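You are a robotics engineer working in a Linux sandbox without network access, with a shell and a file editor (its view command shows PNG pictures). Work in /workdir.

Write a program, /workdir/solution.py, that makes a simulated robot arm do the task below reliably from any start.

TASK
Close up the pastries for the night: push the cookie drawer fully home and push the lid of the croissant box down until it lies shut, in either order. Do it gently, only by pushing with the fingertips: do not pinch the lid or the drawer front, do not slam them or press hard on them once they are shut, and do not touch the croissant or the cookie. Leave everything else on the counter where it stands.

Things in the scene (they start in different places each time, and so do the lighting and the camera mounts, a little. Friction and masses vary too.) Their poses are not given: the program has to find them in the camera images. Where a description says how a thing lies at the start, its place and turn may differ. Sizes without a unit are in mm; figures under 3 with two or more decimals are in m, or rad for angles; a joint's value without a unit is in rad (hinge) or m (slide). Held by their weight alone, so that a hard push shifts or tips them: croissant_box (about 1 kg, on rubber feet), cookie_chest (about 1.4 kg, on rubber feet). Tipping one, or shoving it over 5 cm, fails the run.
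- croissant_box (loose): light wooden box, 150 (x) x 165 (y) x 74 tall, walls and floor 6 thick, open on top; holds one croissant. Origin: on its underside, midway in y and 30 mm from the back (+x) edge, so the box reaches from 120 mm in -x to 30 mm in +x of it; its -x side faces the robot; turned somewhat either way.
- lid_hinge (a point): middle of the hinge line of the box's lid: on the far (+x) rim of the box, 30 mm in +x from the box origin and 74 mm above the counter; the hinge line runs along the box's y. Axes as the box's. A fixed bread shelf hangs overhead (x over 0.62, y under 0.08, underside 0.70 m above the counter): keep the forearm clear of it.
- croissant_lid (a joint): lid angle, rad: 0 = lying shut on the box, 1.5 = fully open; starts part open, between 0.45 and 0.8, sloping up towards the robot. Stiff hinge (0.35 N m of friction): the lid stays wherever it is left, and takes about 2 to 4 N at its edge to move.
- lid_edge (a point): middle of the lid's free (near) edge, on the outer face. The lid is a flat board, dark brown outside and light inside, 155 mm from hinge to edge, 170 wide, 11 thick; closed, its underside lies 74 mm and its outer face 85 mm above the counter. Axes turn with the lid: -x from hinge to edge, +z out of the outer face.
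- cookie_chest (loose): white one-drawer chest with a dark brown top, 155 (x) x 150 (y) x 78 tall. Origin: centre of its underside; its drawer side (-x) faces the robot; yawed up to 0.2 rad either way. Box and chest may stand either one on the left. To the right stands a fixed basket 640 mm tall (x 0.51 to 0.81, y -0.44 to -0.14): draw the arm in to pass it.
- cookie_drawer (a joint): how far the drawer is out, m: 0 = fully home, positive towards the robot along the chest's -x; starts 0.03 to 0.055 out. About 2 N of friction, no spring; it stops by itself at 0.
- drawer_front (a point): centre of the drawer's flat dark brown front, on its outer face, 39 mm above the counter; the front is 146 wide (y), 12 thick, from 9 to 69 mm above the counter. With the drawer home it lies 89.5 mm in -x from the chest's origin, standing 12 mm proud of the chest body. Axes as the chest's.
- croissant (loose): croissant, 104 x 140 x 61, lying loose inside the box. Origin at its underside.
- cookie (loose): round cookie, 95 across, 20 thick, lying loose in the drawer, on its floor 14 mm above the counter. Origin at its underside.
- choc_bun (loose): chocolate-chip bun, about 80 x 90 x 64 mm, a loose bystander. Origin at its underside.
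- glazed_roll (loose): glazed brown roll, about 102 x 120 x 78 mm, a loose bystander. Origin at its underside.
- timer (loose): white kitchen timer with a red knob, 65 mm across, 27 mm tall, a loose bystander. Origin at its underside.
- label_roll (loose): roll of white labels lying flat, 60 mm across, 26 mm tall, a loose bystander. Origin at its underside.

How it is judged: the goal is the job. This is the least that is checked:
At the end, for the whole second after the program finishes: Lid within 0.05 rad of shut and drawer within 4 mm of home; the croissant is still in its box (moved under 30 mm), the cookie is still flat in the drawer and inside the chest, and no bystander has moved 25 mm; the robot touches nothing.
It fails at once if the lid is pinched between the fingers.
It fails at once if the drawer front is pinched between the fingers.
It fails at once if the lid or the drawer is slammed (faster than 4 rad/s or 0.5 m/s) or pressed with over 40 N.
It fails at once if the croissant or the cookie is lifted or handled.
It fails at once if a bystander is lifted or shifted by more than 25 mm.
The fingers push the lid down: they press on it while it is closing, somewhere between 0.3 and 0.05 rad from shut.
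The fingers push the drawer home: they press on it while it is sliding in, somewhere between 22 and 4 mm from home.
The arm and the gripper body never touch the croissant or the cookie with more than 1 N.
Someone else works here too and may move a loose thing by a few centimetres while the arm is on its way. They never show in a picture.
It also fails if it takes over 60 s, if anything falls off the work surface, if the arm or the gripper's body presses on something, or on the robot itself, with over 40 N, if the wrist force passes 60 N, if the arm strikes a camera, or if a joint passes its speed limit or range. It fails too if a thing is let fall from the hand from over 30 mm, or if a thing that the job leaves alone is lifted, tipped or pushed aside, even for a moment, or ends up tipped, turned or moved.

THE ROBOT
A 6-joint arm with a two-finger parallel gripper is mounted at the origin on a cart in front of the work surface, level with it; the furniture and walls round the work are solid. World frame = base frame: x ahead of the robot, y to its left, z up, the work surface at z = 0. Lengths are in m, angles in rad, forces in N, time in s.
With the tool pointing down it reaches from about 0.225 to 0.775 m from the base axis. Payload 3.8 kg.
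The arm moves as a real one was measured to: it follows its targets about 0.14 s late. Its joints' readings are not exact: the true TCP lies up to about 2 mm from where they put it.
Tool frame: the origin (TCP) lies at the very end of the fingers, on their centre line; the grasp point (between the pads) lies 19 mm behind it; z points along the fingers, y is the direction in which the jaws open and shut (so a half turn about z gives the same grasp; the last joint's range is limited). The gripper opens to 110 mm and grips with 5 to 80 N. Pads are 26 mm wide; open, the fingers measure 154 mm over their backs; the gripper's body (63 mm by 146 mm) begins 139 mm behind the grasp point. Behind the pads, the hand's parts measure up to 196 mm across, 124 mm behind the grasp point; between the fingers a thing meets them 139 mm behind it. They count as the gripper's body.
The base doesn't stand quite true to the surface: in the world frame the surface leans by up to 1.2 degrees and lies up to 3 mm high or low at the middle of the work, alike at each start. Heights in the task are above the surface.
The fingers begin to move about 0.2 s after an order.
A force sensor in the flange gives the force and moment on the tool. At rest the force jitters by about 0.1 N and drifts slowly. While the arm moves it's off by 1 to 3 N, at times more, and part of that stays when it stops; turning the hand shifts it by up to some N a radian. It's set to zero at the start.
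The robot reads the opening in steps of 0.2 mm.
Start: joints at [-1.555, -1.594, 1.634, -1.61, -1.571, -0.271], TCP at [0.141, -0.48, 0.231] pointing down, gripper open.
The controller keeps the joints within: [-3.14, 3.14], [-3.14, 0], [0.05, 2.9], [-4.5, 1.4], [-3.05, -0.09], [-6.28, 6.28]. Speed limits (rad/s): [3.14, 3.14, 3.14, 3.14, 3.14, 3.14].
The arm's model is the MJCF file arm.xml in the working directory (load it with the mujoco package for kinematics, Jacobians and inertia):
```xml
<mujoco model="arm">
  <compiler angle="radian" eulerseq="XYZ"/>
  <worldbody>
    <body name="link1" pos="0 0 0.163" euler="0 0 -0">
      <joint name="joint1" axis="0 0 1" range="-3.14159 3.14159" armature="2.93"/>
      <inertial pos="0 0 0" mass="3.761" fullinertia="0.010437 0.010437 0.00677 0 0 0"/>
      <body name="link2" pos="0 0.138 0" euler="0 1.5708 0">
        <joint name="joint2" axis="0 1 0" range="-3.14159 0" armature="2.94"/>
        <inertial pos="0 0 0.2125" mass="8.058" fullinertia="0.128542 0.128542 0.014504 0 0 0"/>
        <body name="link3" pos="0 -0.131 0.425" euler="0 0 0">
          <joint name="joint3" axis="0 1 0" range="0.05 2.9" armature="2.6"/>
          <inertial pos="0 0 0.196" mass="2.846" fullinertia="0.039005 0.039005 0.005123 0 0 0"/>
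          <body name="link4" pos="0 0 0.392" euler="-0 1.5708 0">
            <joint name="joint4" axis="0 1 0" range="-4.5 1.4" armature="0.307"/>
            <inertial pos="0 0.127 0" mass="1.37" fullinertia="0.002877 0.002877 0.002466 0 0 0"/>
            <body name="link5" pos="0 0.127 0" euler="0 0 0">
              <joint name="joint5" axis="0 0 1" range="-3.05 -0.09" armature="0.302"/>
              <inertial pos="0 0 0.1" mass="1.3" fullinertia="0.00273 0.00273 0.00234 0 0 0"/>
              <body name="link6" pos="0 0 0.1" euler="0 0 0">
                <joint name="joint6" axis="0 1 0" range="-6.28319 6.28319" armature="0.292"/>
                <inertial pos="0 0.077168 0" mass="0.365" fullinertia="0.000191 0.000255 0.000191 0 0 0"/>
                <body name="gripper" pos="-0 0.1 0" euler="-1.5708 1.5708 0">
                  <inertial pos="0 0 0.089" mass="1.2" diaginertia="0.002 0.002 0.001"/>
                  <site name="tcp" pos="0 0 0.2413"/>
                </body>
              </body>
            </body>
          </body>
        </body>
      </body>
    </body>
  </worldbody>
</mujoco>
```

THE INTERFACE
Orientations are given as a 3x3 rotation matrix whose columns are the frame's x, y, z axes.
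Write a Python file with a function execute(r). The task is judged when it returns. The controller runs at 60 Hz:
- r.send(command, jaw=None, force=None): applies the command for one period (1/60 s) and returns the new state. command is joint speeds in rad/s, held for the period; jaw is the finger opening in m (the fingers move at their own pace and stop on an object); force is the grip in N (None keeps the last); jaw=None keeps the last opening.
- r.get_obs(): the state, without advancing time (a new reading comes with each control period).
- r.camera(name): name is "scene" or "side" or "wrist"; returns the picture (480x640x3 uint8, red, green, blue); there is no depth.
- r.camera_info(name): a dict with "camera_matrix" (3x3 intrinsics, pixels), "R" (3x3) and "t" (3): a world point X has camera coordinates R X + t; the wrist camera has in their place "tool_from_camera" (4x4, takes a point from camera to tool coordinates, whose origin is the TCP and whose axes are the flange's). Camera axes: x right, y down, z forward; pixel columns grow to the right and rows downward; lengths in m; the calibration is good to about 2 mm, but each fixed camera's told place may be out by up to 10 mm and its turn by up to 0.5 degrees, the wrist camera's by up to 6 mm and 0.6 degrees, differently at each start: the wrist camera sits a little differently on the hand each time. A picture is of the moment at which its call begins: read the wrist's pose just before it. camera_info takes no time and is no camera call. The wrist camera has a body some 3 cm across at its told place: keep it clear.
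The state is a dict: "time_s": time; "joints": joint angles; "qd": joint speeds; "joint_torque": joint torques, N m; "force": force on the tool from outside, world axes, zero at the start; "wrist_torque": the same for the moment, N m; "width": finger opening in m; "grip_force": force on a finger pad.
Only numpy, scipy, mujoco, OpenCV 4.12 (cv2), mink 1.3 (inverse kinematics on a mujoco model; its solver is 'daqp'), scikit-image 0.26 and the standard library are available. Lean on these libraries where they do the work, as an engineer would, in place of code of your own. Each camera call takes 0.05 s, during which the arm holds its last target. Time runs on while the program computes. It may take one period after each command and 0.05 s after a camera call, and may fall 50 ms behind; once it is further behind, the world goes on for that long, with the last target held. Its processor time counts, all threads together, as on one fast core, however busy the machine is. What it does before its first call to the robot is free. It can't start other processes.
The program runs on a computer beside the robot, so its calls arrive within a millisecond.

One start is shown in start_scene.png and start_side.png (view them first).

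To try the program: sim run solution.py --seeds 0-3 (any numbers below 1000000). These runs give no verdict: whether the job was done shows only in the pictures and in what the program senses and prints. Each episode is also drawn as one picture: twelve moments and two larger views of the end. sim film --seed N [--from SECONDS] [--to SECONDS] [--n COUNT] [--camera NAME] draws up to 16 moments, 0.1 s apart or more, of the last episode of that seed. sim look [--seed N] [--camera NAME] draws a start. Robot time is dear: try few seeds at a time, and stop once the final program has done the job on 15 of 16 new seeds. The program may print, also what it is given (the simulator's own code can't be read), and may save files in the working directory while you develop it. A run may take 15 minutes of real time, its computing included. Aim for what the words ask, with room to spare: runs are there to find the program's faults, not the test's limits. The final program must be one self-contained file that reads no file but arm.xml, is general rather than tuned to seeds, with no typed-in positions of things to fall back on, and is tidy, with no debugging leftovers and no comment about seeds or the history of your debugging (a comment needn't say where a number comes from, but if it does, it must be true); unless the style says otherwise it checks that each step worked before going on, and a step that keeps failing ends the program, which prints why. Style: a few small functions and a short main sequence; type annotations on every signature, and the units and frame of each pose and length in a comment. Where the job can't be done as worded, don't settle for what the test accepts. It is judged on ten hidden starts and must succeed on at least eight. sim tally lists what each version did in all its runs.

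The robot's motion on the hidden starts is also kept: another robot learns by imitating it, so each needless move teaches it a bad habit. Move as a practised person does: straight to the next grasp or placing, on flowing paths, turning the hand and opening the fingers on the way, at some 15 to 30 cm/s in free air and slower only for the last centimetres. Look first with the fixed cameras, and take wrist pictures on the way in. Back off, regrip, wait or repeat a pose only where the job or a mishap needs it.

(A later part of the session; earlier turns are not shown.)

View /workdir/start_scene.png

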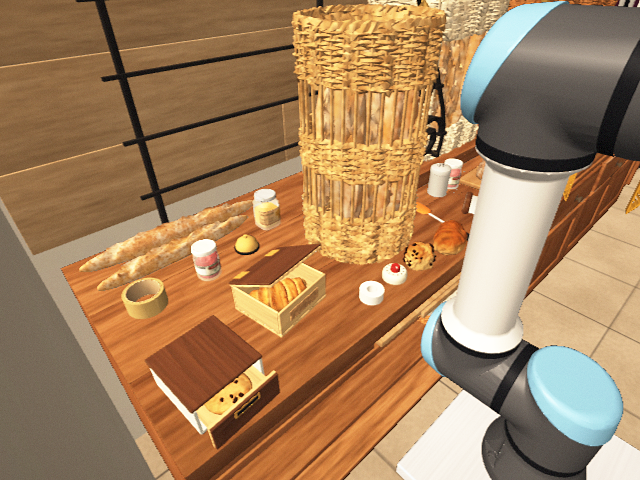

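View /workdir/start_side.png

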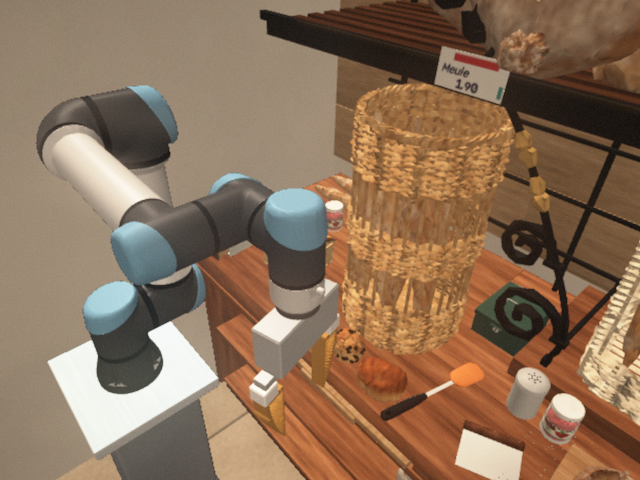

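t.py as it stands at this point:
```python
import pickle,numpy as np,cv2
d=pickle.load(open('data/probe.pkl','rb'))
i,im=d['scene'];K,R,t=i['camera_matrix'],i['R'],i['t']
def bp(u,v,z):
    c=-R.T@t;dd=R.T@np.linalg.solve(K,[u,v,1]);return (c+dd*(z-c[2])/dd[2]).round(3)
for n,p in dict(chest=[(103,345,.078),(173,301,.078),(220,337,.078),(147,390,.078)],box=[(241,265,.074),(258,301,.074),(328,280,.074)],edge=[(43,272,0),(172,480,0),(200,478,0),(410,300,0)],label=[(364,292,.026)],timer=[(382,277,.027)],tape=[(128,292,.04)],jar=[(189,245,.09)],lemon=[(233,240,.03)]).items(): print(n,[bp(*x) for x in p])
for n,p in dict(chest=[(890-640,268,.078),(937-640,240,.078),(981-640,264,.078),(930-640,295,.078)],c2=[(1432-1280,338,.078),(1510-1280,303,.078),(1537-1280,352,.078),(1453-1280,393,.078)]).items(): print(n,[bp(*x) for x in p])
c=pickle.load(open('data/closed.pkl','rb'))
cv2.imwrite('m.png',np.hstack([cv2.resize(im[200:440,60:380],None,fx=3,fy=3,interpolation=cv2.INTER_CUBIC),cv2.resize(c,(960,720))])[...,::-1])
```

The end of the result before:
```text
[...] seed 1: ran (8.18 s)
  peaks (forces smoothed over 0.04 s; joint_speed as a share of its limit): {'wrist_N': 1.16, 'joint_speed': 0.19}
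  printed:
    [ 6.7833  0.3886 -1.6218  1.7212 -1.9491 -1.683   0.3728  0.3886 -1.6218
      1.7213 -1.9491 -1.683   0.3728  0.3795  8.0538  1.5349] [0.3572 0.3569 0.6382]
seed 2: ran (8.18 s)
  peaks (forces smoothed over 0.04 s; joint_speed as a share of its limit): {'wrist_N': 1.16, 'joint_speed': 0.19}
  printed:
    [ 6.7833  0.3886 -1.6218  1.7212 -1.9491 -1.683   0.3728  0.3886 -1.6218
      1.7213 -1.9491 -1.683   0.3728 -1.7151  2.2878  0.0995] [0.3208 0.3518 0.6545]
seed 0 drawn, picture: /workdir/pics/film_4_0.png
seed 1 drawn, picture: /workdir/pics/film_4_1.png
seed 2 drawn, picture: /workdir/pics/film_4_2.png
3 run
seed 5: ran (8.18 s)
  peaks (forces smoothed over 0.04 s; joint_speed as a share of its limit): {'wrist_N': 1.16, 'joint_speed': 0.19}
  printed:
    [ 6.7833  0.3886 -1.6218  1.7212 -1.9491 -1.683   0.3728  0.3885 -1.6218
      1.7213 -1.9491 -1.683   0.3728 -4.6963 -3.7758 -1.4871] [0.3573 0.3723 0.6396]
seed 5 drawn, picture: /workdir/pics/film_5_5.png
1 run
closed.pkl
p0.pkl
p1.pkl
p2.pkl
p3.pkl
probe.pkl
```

```bash
cd /workdir; cat > t.py <<'E'
import pickle,numpy as np,cv2
import sys
rows=[]
np.set_printoptions(precision=3,suppress=True,linewidth=150)
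for k in range(4):
    s,l=pickle.load(open(f'data/p{k}.pkl','rb'))
    rows.append(np.hstack([cv2.resize(x[2],(480,360)) for x in s[1:2]+s[3:5]+s[6:8]]))
    if k<2: print(l[::15][:,[0,1,7,13,14,15]])
cv2.imwrite('m.png',np.vstack(rows)[...,::-1])
E
python t.py
```

View /workdir/m.png

```text
[[ 0.067 -1.555 -1.555 -0.008  0.062  0.011]
 [ 0.317 -1.537 -1.549 -0.374 -0.067  0.612]
 [ 0.567 -1.492 -1.518  0.774  0.485  1.086]
 [ 0.817 -1.421 -1.46   0.237  1.227 -0.617]
 [ 1.067 -1.328 -1.378 -0.014  0.796  0.216]
 [ 1.317 -1.218 -1.277  1.586  1.798  1.824]
 [ 1.567 -1.099 -1.162  1.747  3.78  -0.073]
 [ 1.817 -0.983 -1.044  2.024  5.21   1.637]
 [ 2.067 -0.864 -0.927  1.305  5.446  0.754]
 [ 2.317 -0.737 -0.805  2.059  6.751  1.865]
 [ 2.567 -0.609 -0.676  0.809  7.377  0.476]
 [ 2.867 -0.498 -0.544 -0.229  7.964  1.495]
 [ 3.117 -0.412 -0.455  1.017  7.406  1.744]
 [ 3.417 -0.344 -0.377  1.034  7.974  2.26 ]
 [ 3.717 -0.274 -0.299  1.074  8.573  1.372]
 [ 3.967 -0.187 -0.234  0.655  7.431 -0.018]
 [ 4.217 -0.076 -0.136  1.062  6.782  1.437]
 [ 4.467  0.06  -0.013  0.966  7.715  1.416]
 [ 4.717  0.208  0.131  1.258  7.213  1.707]
 [ 4.967  0.34   0.273  0.246  6.301  1.853]
 [ 5.217  0.427  0.386  0.371  8.547  1.418]
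 [ 5.517  0.449  0.445 -0.448  7.691  2.141]
 [ 5.767  0.429  0.441 -0.155  8.295  1.328]
 [ 6.067  0.401  0.414  0.833  7.56   2.43 ]
 [ 6.317  0.389  0.393  0.239  8.226  1.092]
 [ 6.567  0.389  0.389  0.448  8.281  1.457]]
[[  0.067  -1.555  -1.555   0.011   0.146  -0.107]
 [  0.317  -1.537  -1.549  -1.166  -0.991   0.424]
 [  0.567  -1.492  -1.518  -1.191   0.198  -1.706]
 [  0.817  -1.421  -1.46   -3.461  -0.485   0.349]
 [  1.067  -1.328  -1.378  -3.316   0.874  -0.399]
 [  1.317  -1.218  -1.277  -5.76   -0.344  -1.603]
 [  1.567  -1.099  -1.162  -6.522  -0.804  -1.1  ]
 [  1.817  -0.983  -1.044  -6.95   -1.276  -2.326]
 [  2.067  -0.864  -0.927  -8.014  -3.192  -2.612]
 [  2.317  -0.737  -0.805  -9.419  -2.119  -0.907]
 [  2.567  -0.609  -0.676  -9.622  -4.151  -2.138]
 [  2.867  -0.498  -0.544 -11.091  -5.496  -2.723]
 [  3.117  -0.412  -0.455 -10.074  -4.951  -3.478]
 [  3.417  -0.344  -0.377 -11.63   -5.667  -2.652]
 [  3.717  -0.274  -0.299 -10.13   -4.907  -3.061]
 [  3.967  -0.187  -0.234 -10.117  -6.054  -3.294]
 [  4.217  -0.076  -0.136  -9.131  -6.627  -1.937]
 [  4.467   0.06   -0.013  -9.916  -4.777  -3.382]
 [  4.717   0.208   0.131 -10.427  -6.102  -2.477]
 [  4.967   0.34    0.273 -10.214  -5.642  -2.281]
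 [  5.217   0.427   0.386  -9.942  -6.258  -2.388]
 [  5.517   0.449   0.445 -11.933  -6.405  -2.332]
 [  5.767   0.429   0.441 -10.632  -5.467  -2.76 ]
 [  6.067   0.401   0.414 -10.71   -4.342  -2.477]
 [  6.317   0.389   0.393 -10.649  -5.369  -2.28 ]
 [  6.567   0.389   0.389 -10.918  -5.425  -2.869]]
```

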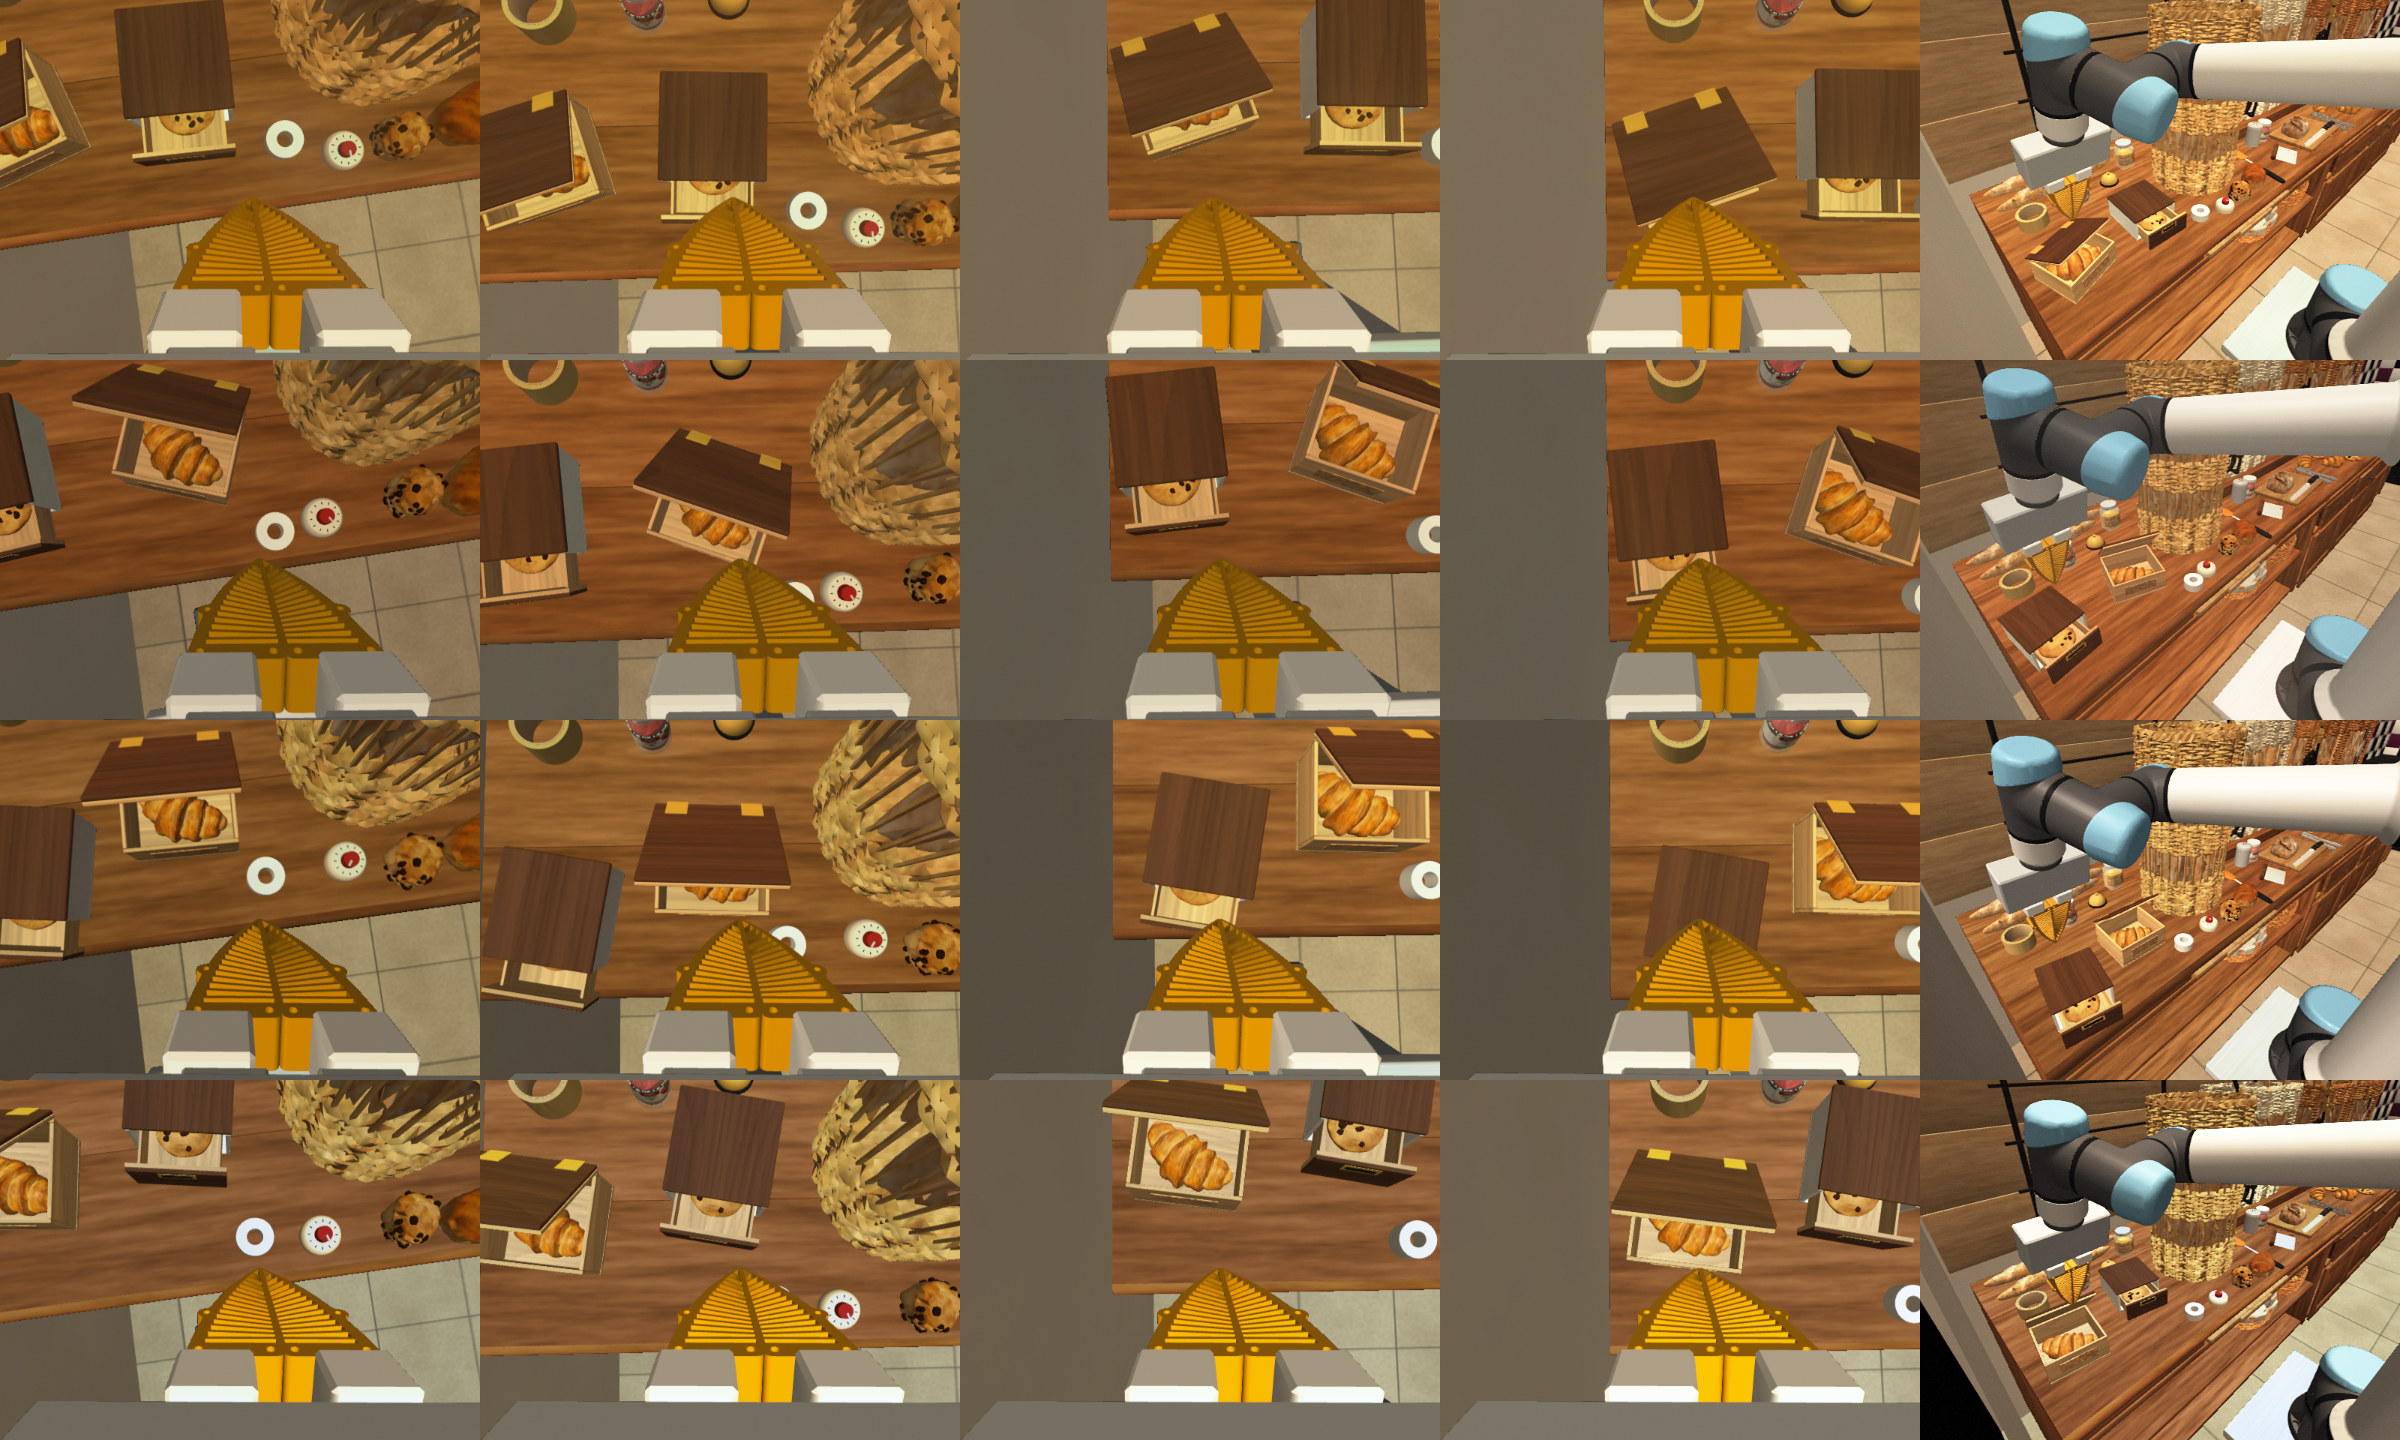

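```bash
cd /workdir; cat > t.py <<'E'
import pickle,numpy as np,cv2
S=[pickle.load(open(f'data/p{k}.pkl','rb'))[0] for k in range(4)]
def cr(im,x,y):return cv2.resize(im[y:y+240,x:x+320],None,fx=3,fy=3,interpolation=cv2.INTER_CUBIC)
cv2.imwrite('m.png',np.vstack([np.hstack([cr(S[0][1][2],80,0),cr(S[3][4][2],160,0)]),np.hstack([cr(S[3][0][2],50,200),cr(S[1][4][2],150,10)])])[...,::-1])
# wall: floor/wall boundary seen from two places
def ray(s,u,v):
    _,_,_,K,R,t=s;return -R.T@t,R.T@np.linalg.solve(K,[u,v,1])
for s,u,v in[(S[0][4],192*4/3,240*4/3),(S[0][1],131*4/3,265*4/3),(S[0][3],138*4/3,300*4/3)]:
    c,d=ray(s,u,v);print(c,[ (z,(c+d*(z-c[2])/d[2]).round(3)[1]) for z in(-.7,-.8,-.9,-1.)])
E
python t.py
```

View /workdir/m.png

```text
[0.3910785 0.2911698 0.477426 ] [(-0.7, np.float64(0.469)), (-0.8, np.float64(0.484)), (-0.9, np.float64(0.499)), (-1.0, np.float64(0.514))]
[ 0.3898133  -0.02191311  0.4767571 ] [(-0.7, np.float64(0.436)), (-0.8, np.float64(0.474)), (-0.9, np.float64(0.513)), (-1.0, np.float64(0.552))]
[0.49078569 0.03551715 0.48668088] [(-0.7, np.float64(0.432)), (-0.8, np.float64(0.466)), (-0.9, np.float64(0.499)), (-1.0, np.float64(0.533))]
```

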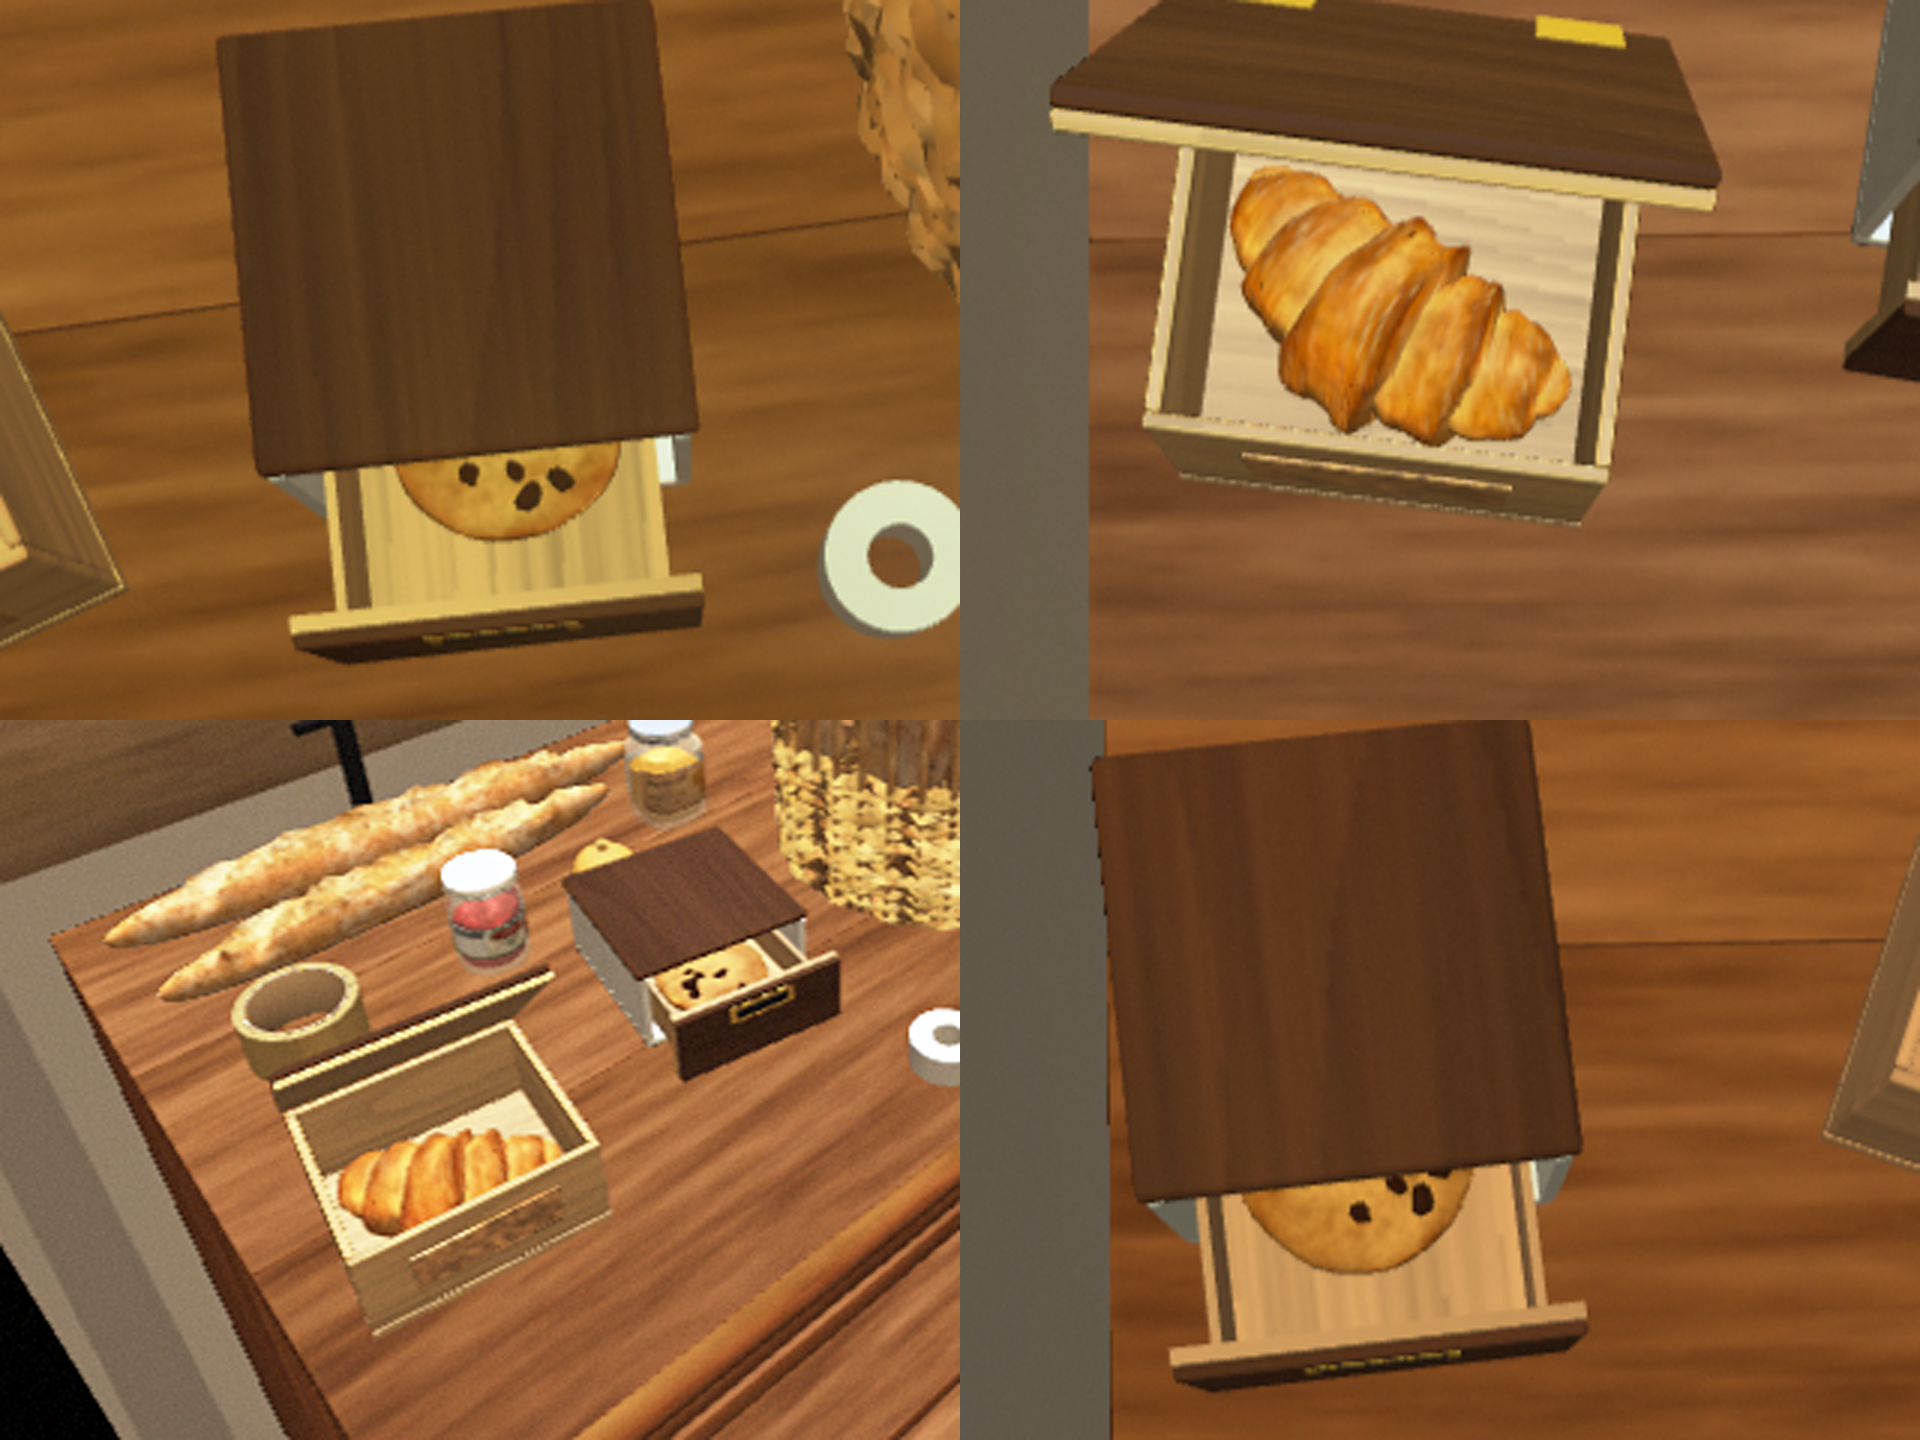

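```bash
cd /workdir; cat > vis.py <<'E'
from __future__ import annotations
import itertools
from dataclasses import dataclass
from typing import Any, Callable
import cv2
import numpy as np
from scipy.spatial.transform import Rotation
Array = np.ndarray
cv2.setNumThreads(1)

# ---------------------------------------------------------------- the two containers
# A "place" is [x, y, z, yaw, joint]: the container's origin (m, world), its turn about the
# vertical (rad), and how far it is open (lid: rad, drawer: m).
HINGE = np.array([0.030, 0.0, 0.074])  # m, box frame


@dataclass
class Model:
    """A container as blocks, each (low corner, high corner) in mm in its own frame, shut."""
    name: str
    body: list
    mover: list
    motion: Callable[[float], Array]  # joint value -> 4x4 move of the mover, own frame, m
    openings: Array  # joint values tried in the first search
    joint_scale: float


def transform(rotvec: Any, shift: Any) -> Array:
    matrix = np.eye(4)
    matrix[:3, :3], matrix[:3, 3] = cv2.Rodrigues(np.array(rotvec, float))[0], shift
    return matrix


def apply(matrix: Array, points: Array) -> Array:
    return points @ matrix[:3, :3].T + matrix[:3, 3]


def lid_motion(angle: float) -> Array:
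    return transform([0, angle, 0], HINGE) @ transform([0, 0, 0], -HINGE)


def drawer_motion(out: float) -> Array:
    return transform([0, 0, 0], [-out, 0, 0])


BOX = Model("lid",
            [((-120, -82.5, 0), (30, 82.5, 74)), ((-114, -76.5, 74), (24, 76.5, 74))],
            [((-125, -85, 74), (30, 85, 81)), ((-125, -85, 81), (30, 85, 85))],
            lid_motion, np.linspace(0.48, 0.78, 4), 0.15)
CHEST = Model("drawer",
              [((-77.5, -75, 0), (77.5, 75, 78))],
              [((-89.5, -73, 9), (-85.5, 73, 69)), ((-85.5, -73, 9), (-77.5, 73, 69)),
               ((-77.5, -60, 10), (-20, 60, 58))],
              drawer_motion, np.linspace(0.033, 0.052, 3), 1.0)


def frames(model: Model, place: Array) -> Array:
    body = transform([0, 0, place[3]], place[:3])
    return np.array([body, body @ model.motion(place[4])])


def wireframe(model: Model) -> tuple[Array, Array, Array]:
    rows = []
    for part, blocks in enumerate((model.body, model.mover)):
        for block in np.array(blocks) / 1000:
            for axis, corner in itertools.product(range(3), itertools.product(*block.T)):
                length = block[1, axis] - corner[axis]
                if length > 0.02:
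                    count, along = round(length / 0.014), np.eye(3)[axis]
                    rows += [[*(corner + along * length * (k + 0.5) / count), *along, part] for k in range(count)]
    rows = np.unique(np.round(rows, 5), axis=0)
    return rows[:, :3], rows[:, 3:6], rows[:, 6].astype(int)

for m in (BOX, CHEST): m.wire = wireframe(m)

HAND = np.array([[-.013,0,.004],[-.013,.03,-.03],[-.016,.05,-.09],[-.02,.06,-.11],[-.02,.07,-.15],[-.02,-.07,-.15],[-.02,-.06,-.11],[-.016,-.05,-.09],[-.013,-.03,-.03]])

class View:
    def __init__(self, image: Array, intrinsics: Array, camera_from_world: Array, hidden: Array | None = None) -> None:
        self.matrix = intrinsics @ camera_from_world[:3]
        self.eye = np.linalg.inv(camera_from_world)[:3, 3]
        shade = cv2.GaussianBlur(cv2.LUT(image, np.log(np.arange(256, dtype=np.float32) + 20)), (3, 3), 0.7)
        gx, gy = cv2.Sobel(shade, -1, 1, 0, scale=1 / 8), cv2.Sobel(shade, -1, 0, 1, scale=1 / 8)
        xx, yy, xy = (cv2.transform(a * b, np.ones((1, 3)) / 3) for a, b in ((gx, gx), (gy, gy), (gx, gy)))
        self.clear = np.ones(image.shape[:2], np.float32)
        if hidden is not None:
            cv2.fillPoly(self.clear, [hidden.astype(np.int32)], 0)
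        gain = self.clear / (xx + yy + 0.04 ** 2)
        self.edges = cv2.merge([(xx - yy) * gain, 2 * xy * gain])
        self.strength = np.sqrt(xx + yy) * self.clear
        self.blurred = cv2.GaussianBlur(self.edges, (0, 0), 2.0)

    def project(self, points: Array) -> Array:
        uvw = points @ self.matrix[:, :3].T + self.matrix[:, 3]
        return uvw[..., :2] / uvw[..., 2:]


def sample(field: Array, pixels: Array) -> Array:
    return cv2.remap(field, pixels.astype(np.float32), None, cv2.INTER_LINEAR)


def posed(model, place, points):
    body, mover = frames(model, place)
    return np.where(model.wire[2][:, None], apply(mover, points), apply(body, points))


def outline(view: View, model: Model, place: Array):
    points, along, _ = model.wire
    world = posed(model, place, points)
    seen = np.ones(len(world), bool)
    for frame, blocks in zip(np.linalg.inv(frames(model, place)), (model.body, model.mover)):
        start = apply(frame, world)
        ray = apply(frame, view.eye) - start + 1e-9
        cuts = (np.array(blocks)[:, :, None] / 1000 - start) / ray
        enter, leave = cuts.min(1).max(-1), cuts.max(1).min(-1)
        seen &= ~(leave - np.maximum(enter, 0) > 0.002).any(0)
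    tangent = (view.project(posed(model, place, points + 0.001 * along)) - view.project(world))[seen]
    length = np.linalg.norm(tangent, axis=1)
    return seen, world[seen], tangent[:, ::-1] * [1, -1] / length[:, None], length / length.sum()


def agreement(field: Array, pixels: Array, normals: Array) -> Array:
    c, s = normals.T
    value = sample(field, pixels)
    return value[..., 0] * (c * c - s * s)[:, None] + value[..., 1] * (2 * c * s)[:, None]


def sweep(view, model, place, reach, step):
    _, world, normals, weights = outline(view, model, place)
    line = np.arange(-reach, reach + step / 2, step)
    shifts = np.stack(np.meshgrid(line, line, 0), -1).reshape(-1, 3)
    uvw = ((world @ view.matrix[:, :3].T + view.matrix[:, 3]).T.astype(np.float32)[:, :, None]
           + (view.matrix[:, :3] @ shifts.T).astype(np.float32)[:, None])
    scores = weights @ agreement(view.blurred, cv2.merge([uvw[0] / uvw[2], uvw[1] / uvw[2]]), normals)
    return scores.max(), place + np.r_[shifts[scores.argmax()], 0, 0]


def refine(view, model, place, z_play):
    scale = np.array([1, 1, 1, 10, 1 / model.joint_scale]) * 0.001
    stiffness = np.array([0.1, 0.1, 1 / z_play, 0.1, 0.1])
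    first = place
    for radius in (5, 4, 3, 2, 1.5, 1.5):
        seen, world, normals, weights = outline(view, model, place)
        pixels = view.project(world)
        offsets = np.linspace(-2 * radius, 2 * radius, 25)
        probes = pixels[:, None] + offsets[:, None] * normals[:, None]
        fit, strength = agreement(view.edges, probes, normals), sample(view.strength, probes)
        peak = (strength >= np.roll(strength, 1, 1)) & (strength >= np.roll(strength, -1, 1))
        votes = np.maximum(fit, 0) ** 2 * peak * np.exp(-0.5 * (offsets / radius) ** 2)
        trust = np.sqrt(votes.max(1) * weights * len(weights))
        slopes = np.array([((view.project(posed(model, place + d, model.wire[0])[seen]) - pixels) * normals).sum(1) for d in np.diag(scale)]).T
        A = np.vstack([slopes * trust[:, None], np.diag(stiffness)])
        b = np.r_[offsets[votes.argmax(1)] * trust, 0,0, -place[2]/scale[2]*stiffness[2],0,0]
        place = place + scale * np.linalg.lstsq(A, b, rcond=None)[0]
    return quality(view, model, place), place


def quality(view, model, place):
    _, world, normals, weights = outline(view, model, place)
    pixels = view.project(world)[:, None]
    return float(weights @ agreement(view.edges, pixels, normals)[:, 0] / max(weights @ sample(view.clear, pixels)[:, 0], 0.4))


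def best_fit(view, model, guesses, reach, step, keep, z_play):
    found = sorted((sweep(view, model, g, reach, step) for g in guesses), key=lambda f: -f[0])
    return sorted((refine(view, model, p, z_play) for _, p in found[:keep]), key=lambda f: -f[0])


def find(view, model):
    g = [np.array([x, y, 0, yaw, j]) for x in (0.50,0.66) for y in (0, .16, .32) for yaw in np.arange(-.45, .46, .15) for j in model.openings]
    return best_fit(view, model, g, 0.08, 0.008, 8, 0.3)


def track(view, model, place):
    g = [place + [0, 0, 0, d, 0] for d in (-.16, -.08, 0, .08, .16)]
    return best_fit(view, model, g, 0.06, 0.005, 2, 2)
E
cat > t.py <<'E'
import pickle,numpy as np,cv2,time,glob,sys
from vis import *
np.set_printoptions(precision=3,suppress=True,linewidth=150)
def mk(s):
    X=np.eye(4);X[:3,:3]=s[4];X[:3,3]=s[5]
    hid=np.array([[345,255],[430,320],[560,400],[560,480],[170,480],[170,400],[260,320]]) if s[0]=='wrist' else None
    return View(s[2],s[3],X,hid)
def draw(im,v,m,p):
    for u in v.project(outline(v,m,p)[1]): cv2.circle(im,tuple(((u+.5)*2-.5).round().astype(int)),1,(0,255,255),-1)
rows=[]
for k in range(4):
    S=pickle.load(open(f'data/p{k}.pkl','rb'))[0]
    t=time.time();v=mk(S[0]);tv=time.time()-t;P={};im=cv2.resize(S[0][2],None,fx=2,fy=2)
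    for m in(BOX,CHEST):
        t=time.time();f=find(v,m);P[m.name]=f[0][1];print(k,m.name,f[0],np.array([x[0] for x in f]),'t',tv,time.time()-t);draw(im,v,m,f[0][1])
    row=[im[400:960,100:800]]
    for m in(BOX,CHEST):
        for j in((1,2,3) if P[m.name][1]<.15 else (4,5,6)):
            v=mk(S[j]);t=time.time();f=track(v,m,P[m.name]);print('   ',m.name,j,round(f[0][0],2),f[0][1],round(f[1][0],2),round(time.time()-t,3))
            if j in(2,5):
                im=cv2.resize(S[j][2],None,fx=2,fy=2);draw(im,v,m,f[0][1]);row.append(im[:560,250:950])
    rows.append(np.hstack(row))
cv2.imwrite('m.png',np.vstack(rows)[...,::-1])
E
OMP_NUM_THREADS=1 python t.py
```

View /workdir/m.png

```text
0 lid (0.6969092743704327, array([ 0.593,  0.308, -0.   ,  0.29 ,  0.455])) [0.697 0.69  0.69  0.69  0.69  0.515 0.502 0.34 ] t 0.02610182762145996 0.5373120307922363
0 drawer (0.7273682720545822, array([ 0.587,  0.037,  0.   , -0.034,  0.044])) [0.727 0.727 0.727 0.727 0.727 0.726 0.726 0.726] t 0.02610182762145996 0.33200836181640625
    lid 4 0.68 [0.583 0.319 0.004 0.325 0.459] 0.68 0.04
    lid 5 0.69 [0.583 0.318 0.004 0.328 0.451] 0.69 0.036
    lid 6 0.74 [0.583 0.316 0.005 0.327 0.453] 0.74 0.034
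    drawer 1 0.73 [ 0.58   0.041  0.011 -0.015  0.046] 0.73 0.041
    drawer 2 0.66 [ 0.582  0.04   0.011 -0.012  0.046] 0.64 0.032
    drawer 3 0.69 [ 0.584  0.04   0.01  -0.013  0.046] 0.66 0.033
1 lid (0.7833212572952111, array([ 0.604,  0.009, -0.   , -0.375,  0.782])) [0.783 0.783 0.781 0.708 0.635 0.574 0.565 0.378] t 0.015155553817749023 0.5821750164031982
1 drawer (0.6982545487644181, array([0.576, 0.325, 0.   , 0.09 , 0.052])) [0.698 0.677 0.663 0.65  0.649 0.642 0.39  0.309] t 0.015155553817749023 0.34774184226989746
    lid 1 0.6 [ 0.605  0.022  0.002 -0.335  0.782] 0.58 0.045
    lid 2 0.69 [ 0.606  0.02   0.001 -0.332  0.784] 0.68 0.042
    lid 3 0.7 [ 0.605  0.019  0.001 -0.331  0.789] 0.66 0.039
    drawer 4 0.68 [0.562 0.332 0.015 0.114 0.048] 0.62 0.036
    drawer 5 0.63 [0.564 0.332 0.015 0.114 0.048] 0.6 0.033
    drawer 6 0.66 [0.566 0.33  0.014 0.112 0.049] 0.58 0.035
2 lid (0.7272631246695193, array([ 0.602,  0.048, -0.   , -0.057,  0.688])) [0.727 0.721 0.721 0.719 0.712 0.7   0.455 0.421] t 0.015538454055786133 0.5454583168029785
2 drawer (0.6842542910675741, array([ 0.495,  0.284,  0.   , -0.188,  0.041])) [0.684 0.683 0.682 0.682 0.681 0.435 0.405 0.405] t 0.015538454055786133 0.3331129550933838
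    lid 1 0.66 [ 0.607  0.04  -0.    -0.029  0.68 ] 0.66 0.047
    lid 2 0.66 [ 0.608  0.039 -0.001 -0.029  0.68 ] 0.66 0.043
    lid 3 0.66 [ 0.608  0.038 -0.001 -0.027  0.681] 0.66 0.04
    drawer 4 0.69 [ 0.495  0.276  0.012 -0.165  0.042] 0.69 0.036
    drawer 5 0.49 [ 0.498  0.275  0.011 -0.168  0.037] 0.27 0.036
    drawer 6 0.54 [0.511 0.337 0.    0.012 0.039] 0.33 0.039
3 lid (0.8334900588316394, array([ 0.626,  0.291,  0.   , -0.133,  0.805])) [0.833 0.833 0.769 0.687 0.678 0.677 0.675 0.619] t 0.018992900848388672 0.6294176578521729
3 drawer (0.7342973139411711, array([ 0.674,  0.023,  0.   , -0.169,  0.043])) [0.734 0.734 0.734 0.494 0.467 0.467 0.462 0.444] t 0.018992900848388672 0.41241025924682617
    lid 4 0.6 [ 0.62   0.294  0.004 -0.121  0.798] 0.56 0.053
    lid 5 0.64 [ 0.621  0.293  0.004 -0.123  0.801] 0.57 0.05
    lid 6 0.67 [ 0.621  0.292  0.004 -0.121  0.802] 0.67 0.047
    drawer 1 0.7 [ 0.669  0.025  0.004 -0.17   0.043] 0.7 0.046
    drawer 2 0.71 [ 0.668  0.024  0.008 -0.172  0.043] 0.7 0.042
    drawer 3 0.75 [ 0.669  0.024  0.01  -0.169  0.043] 0.74 0.04
```

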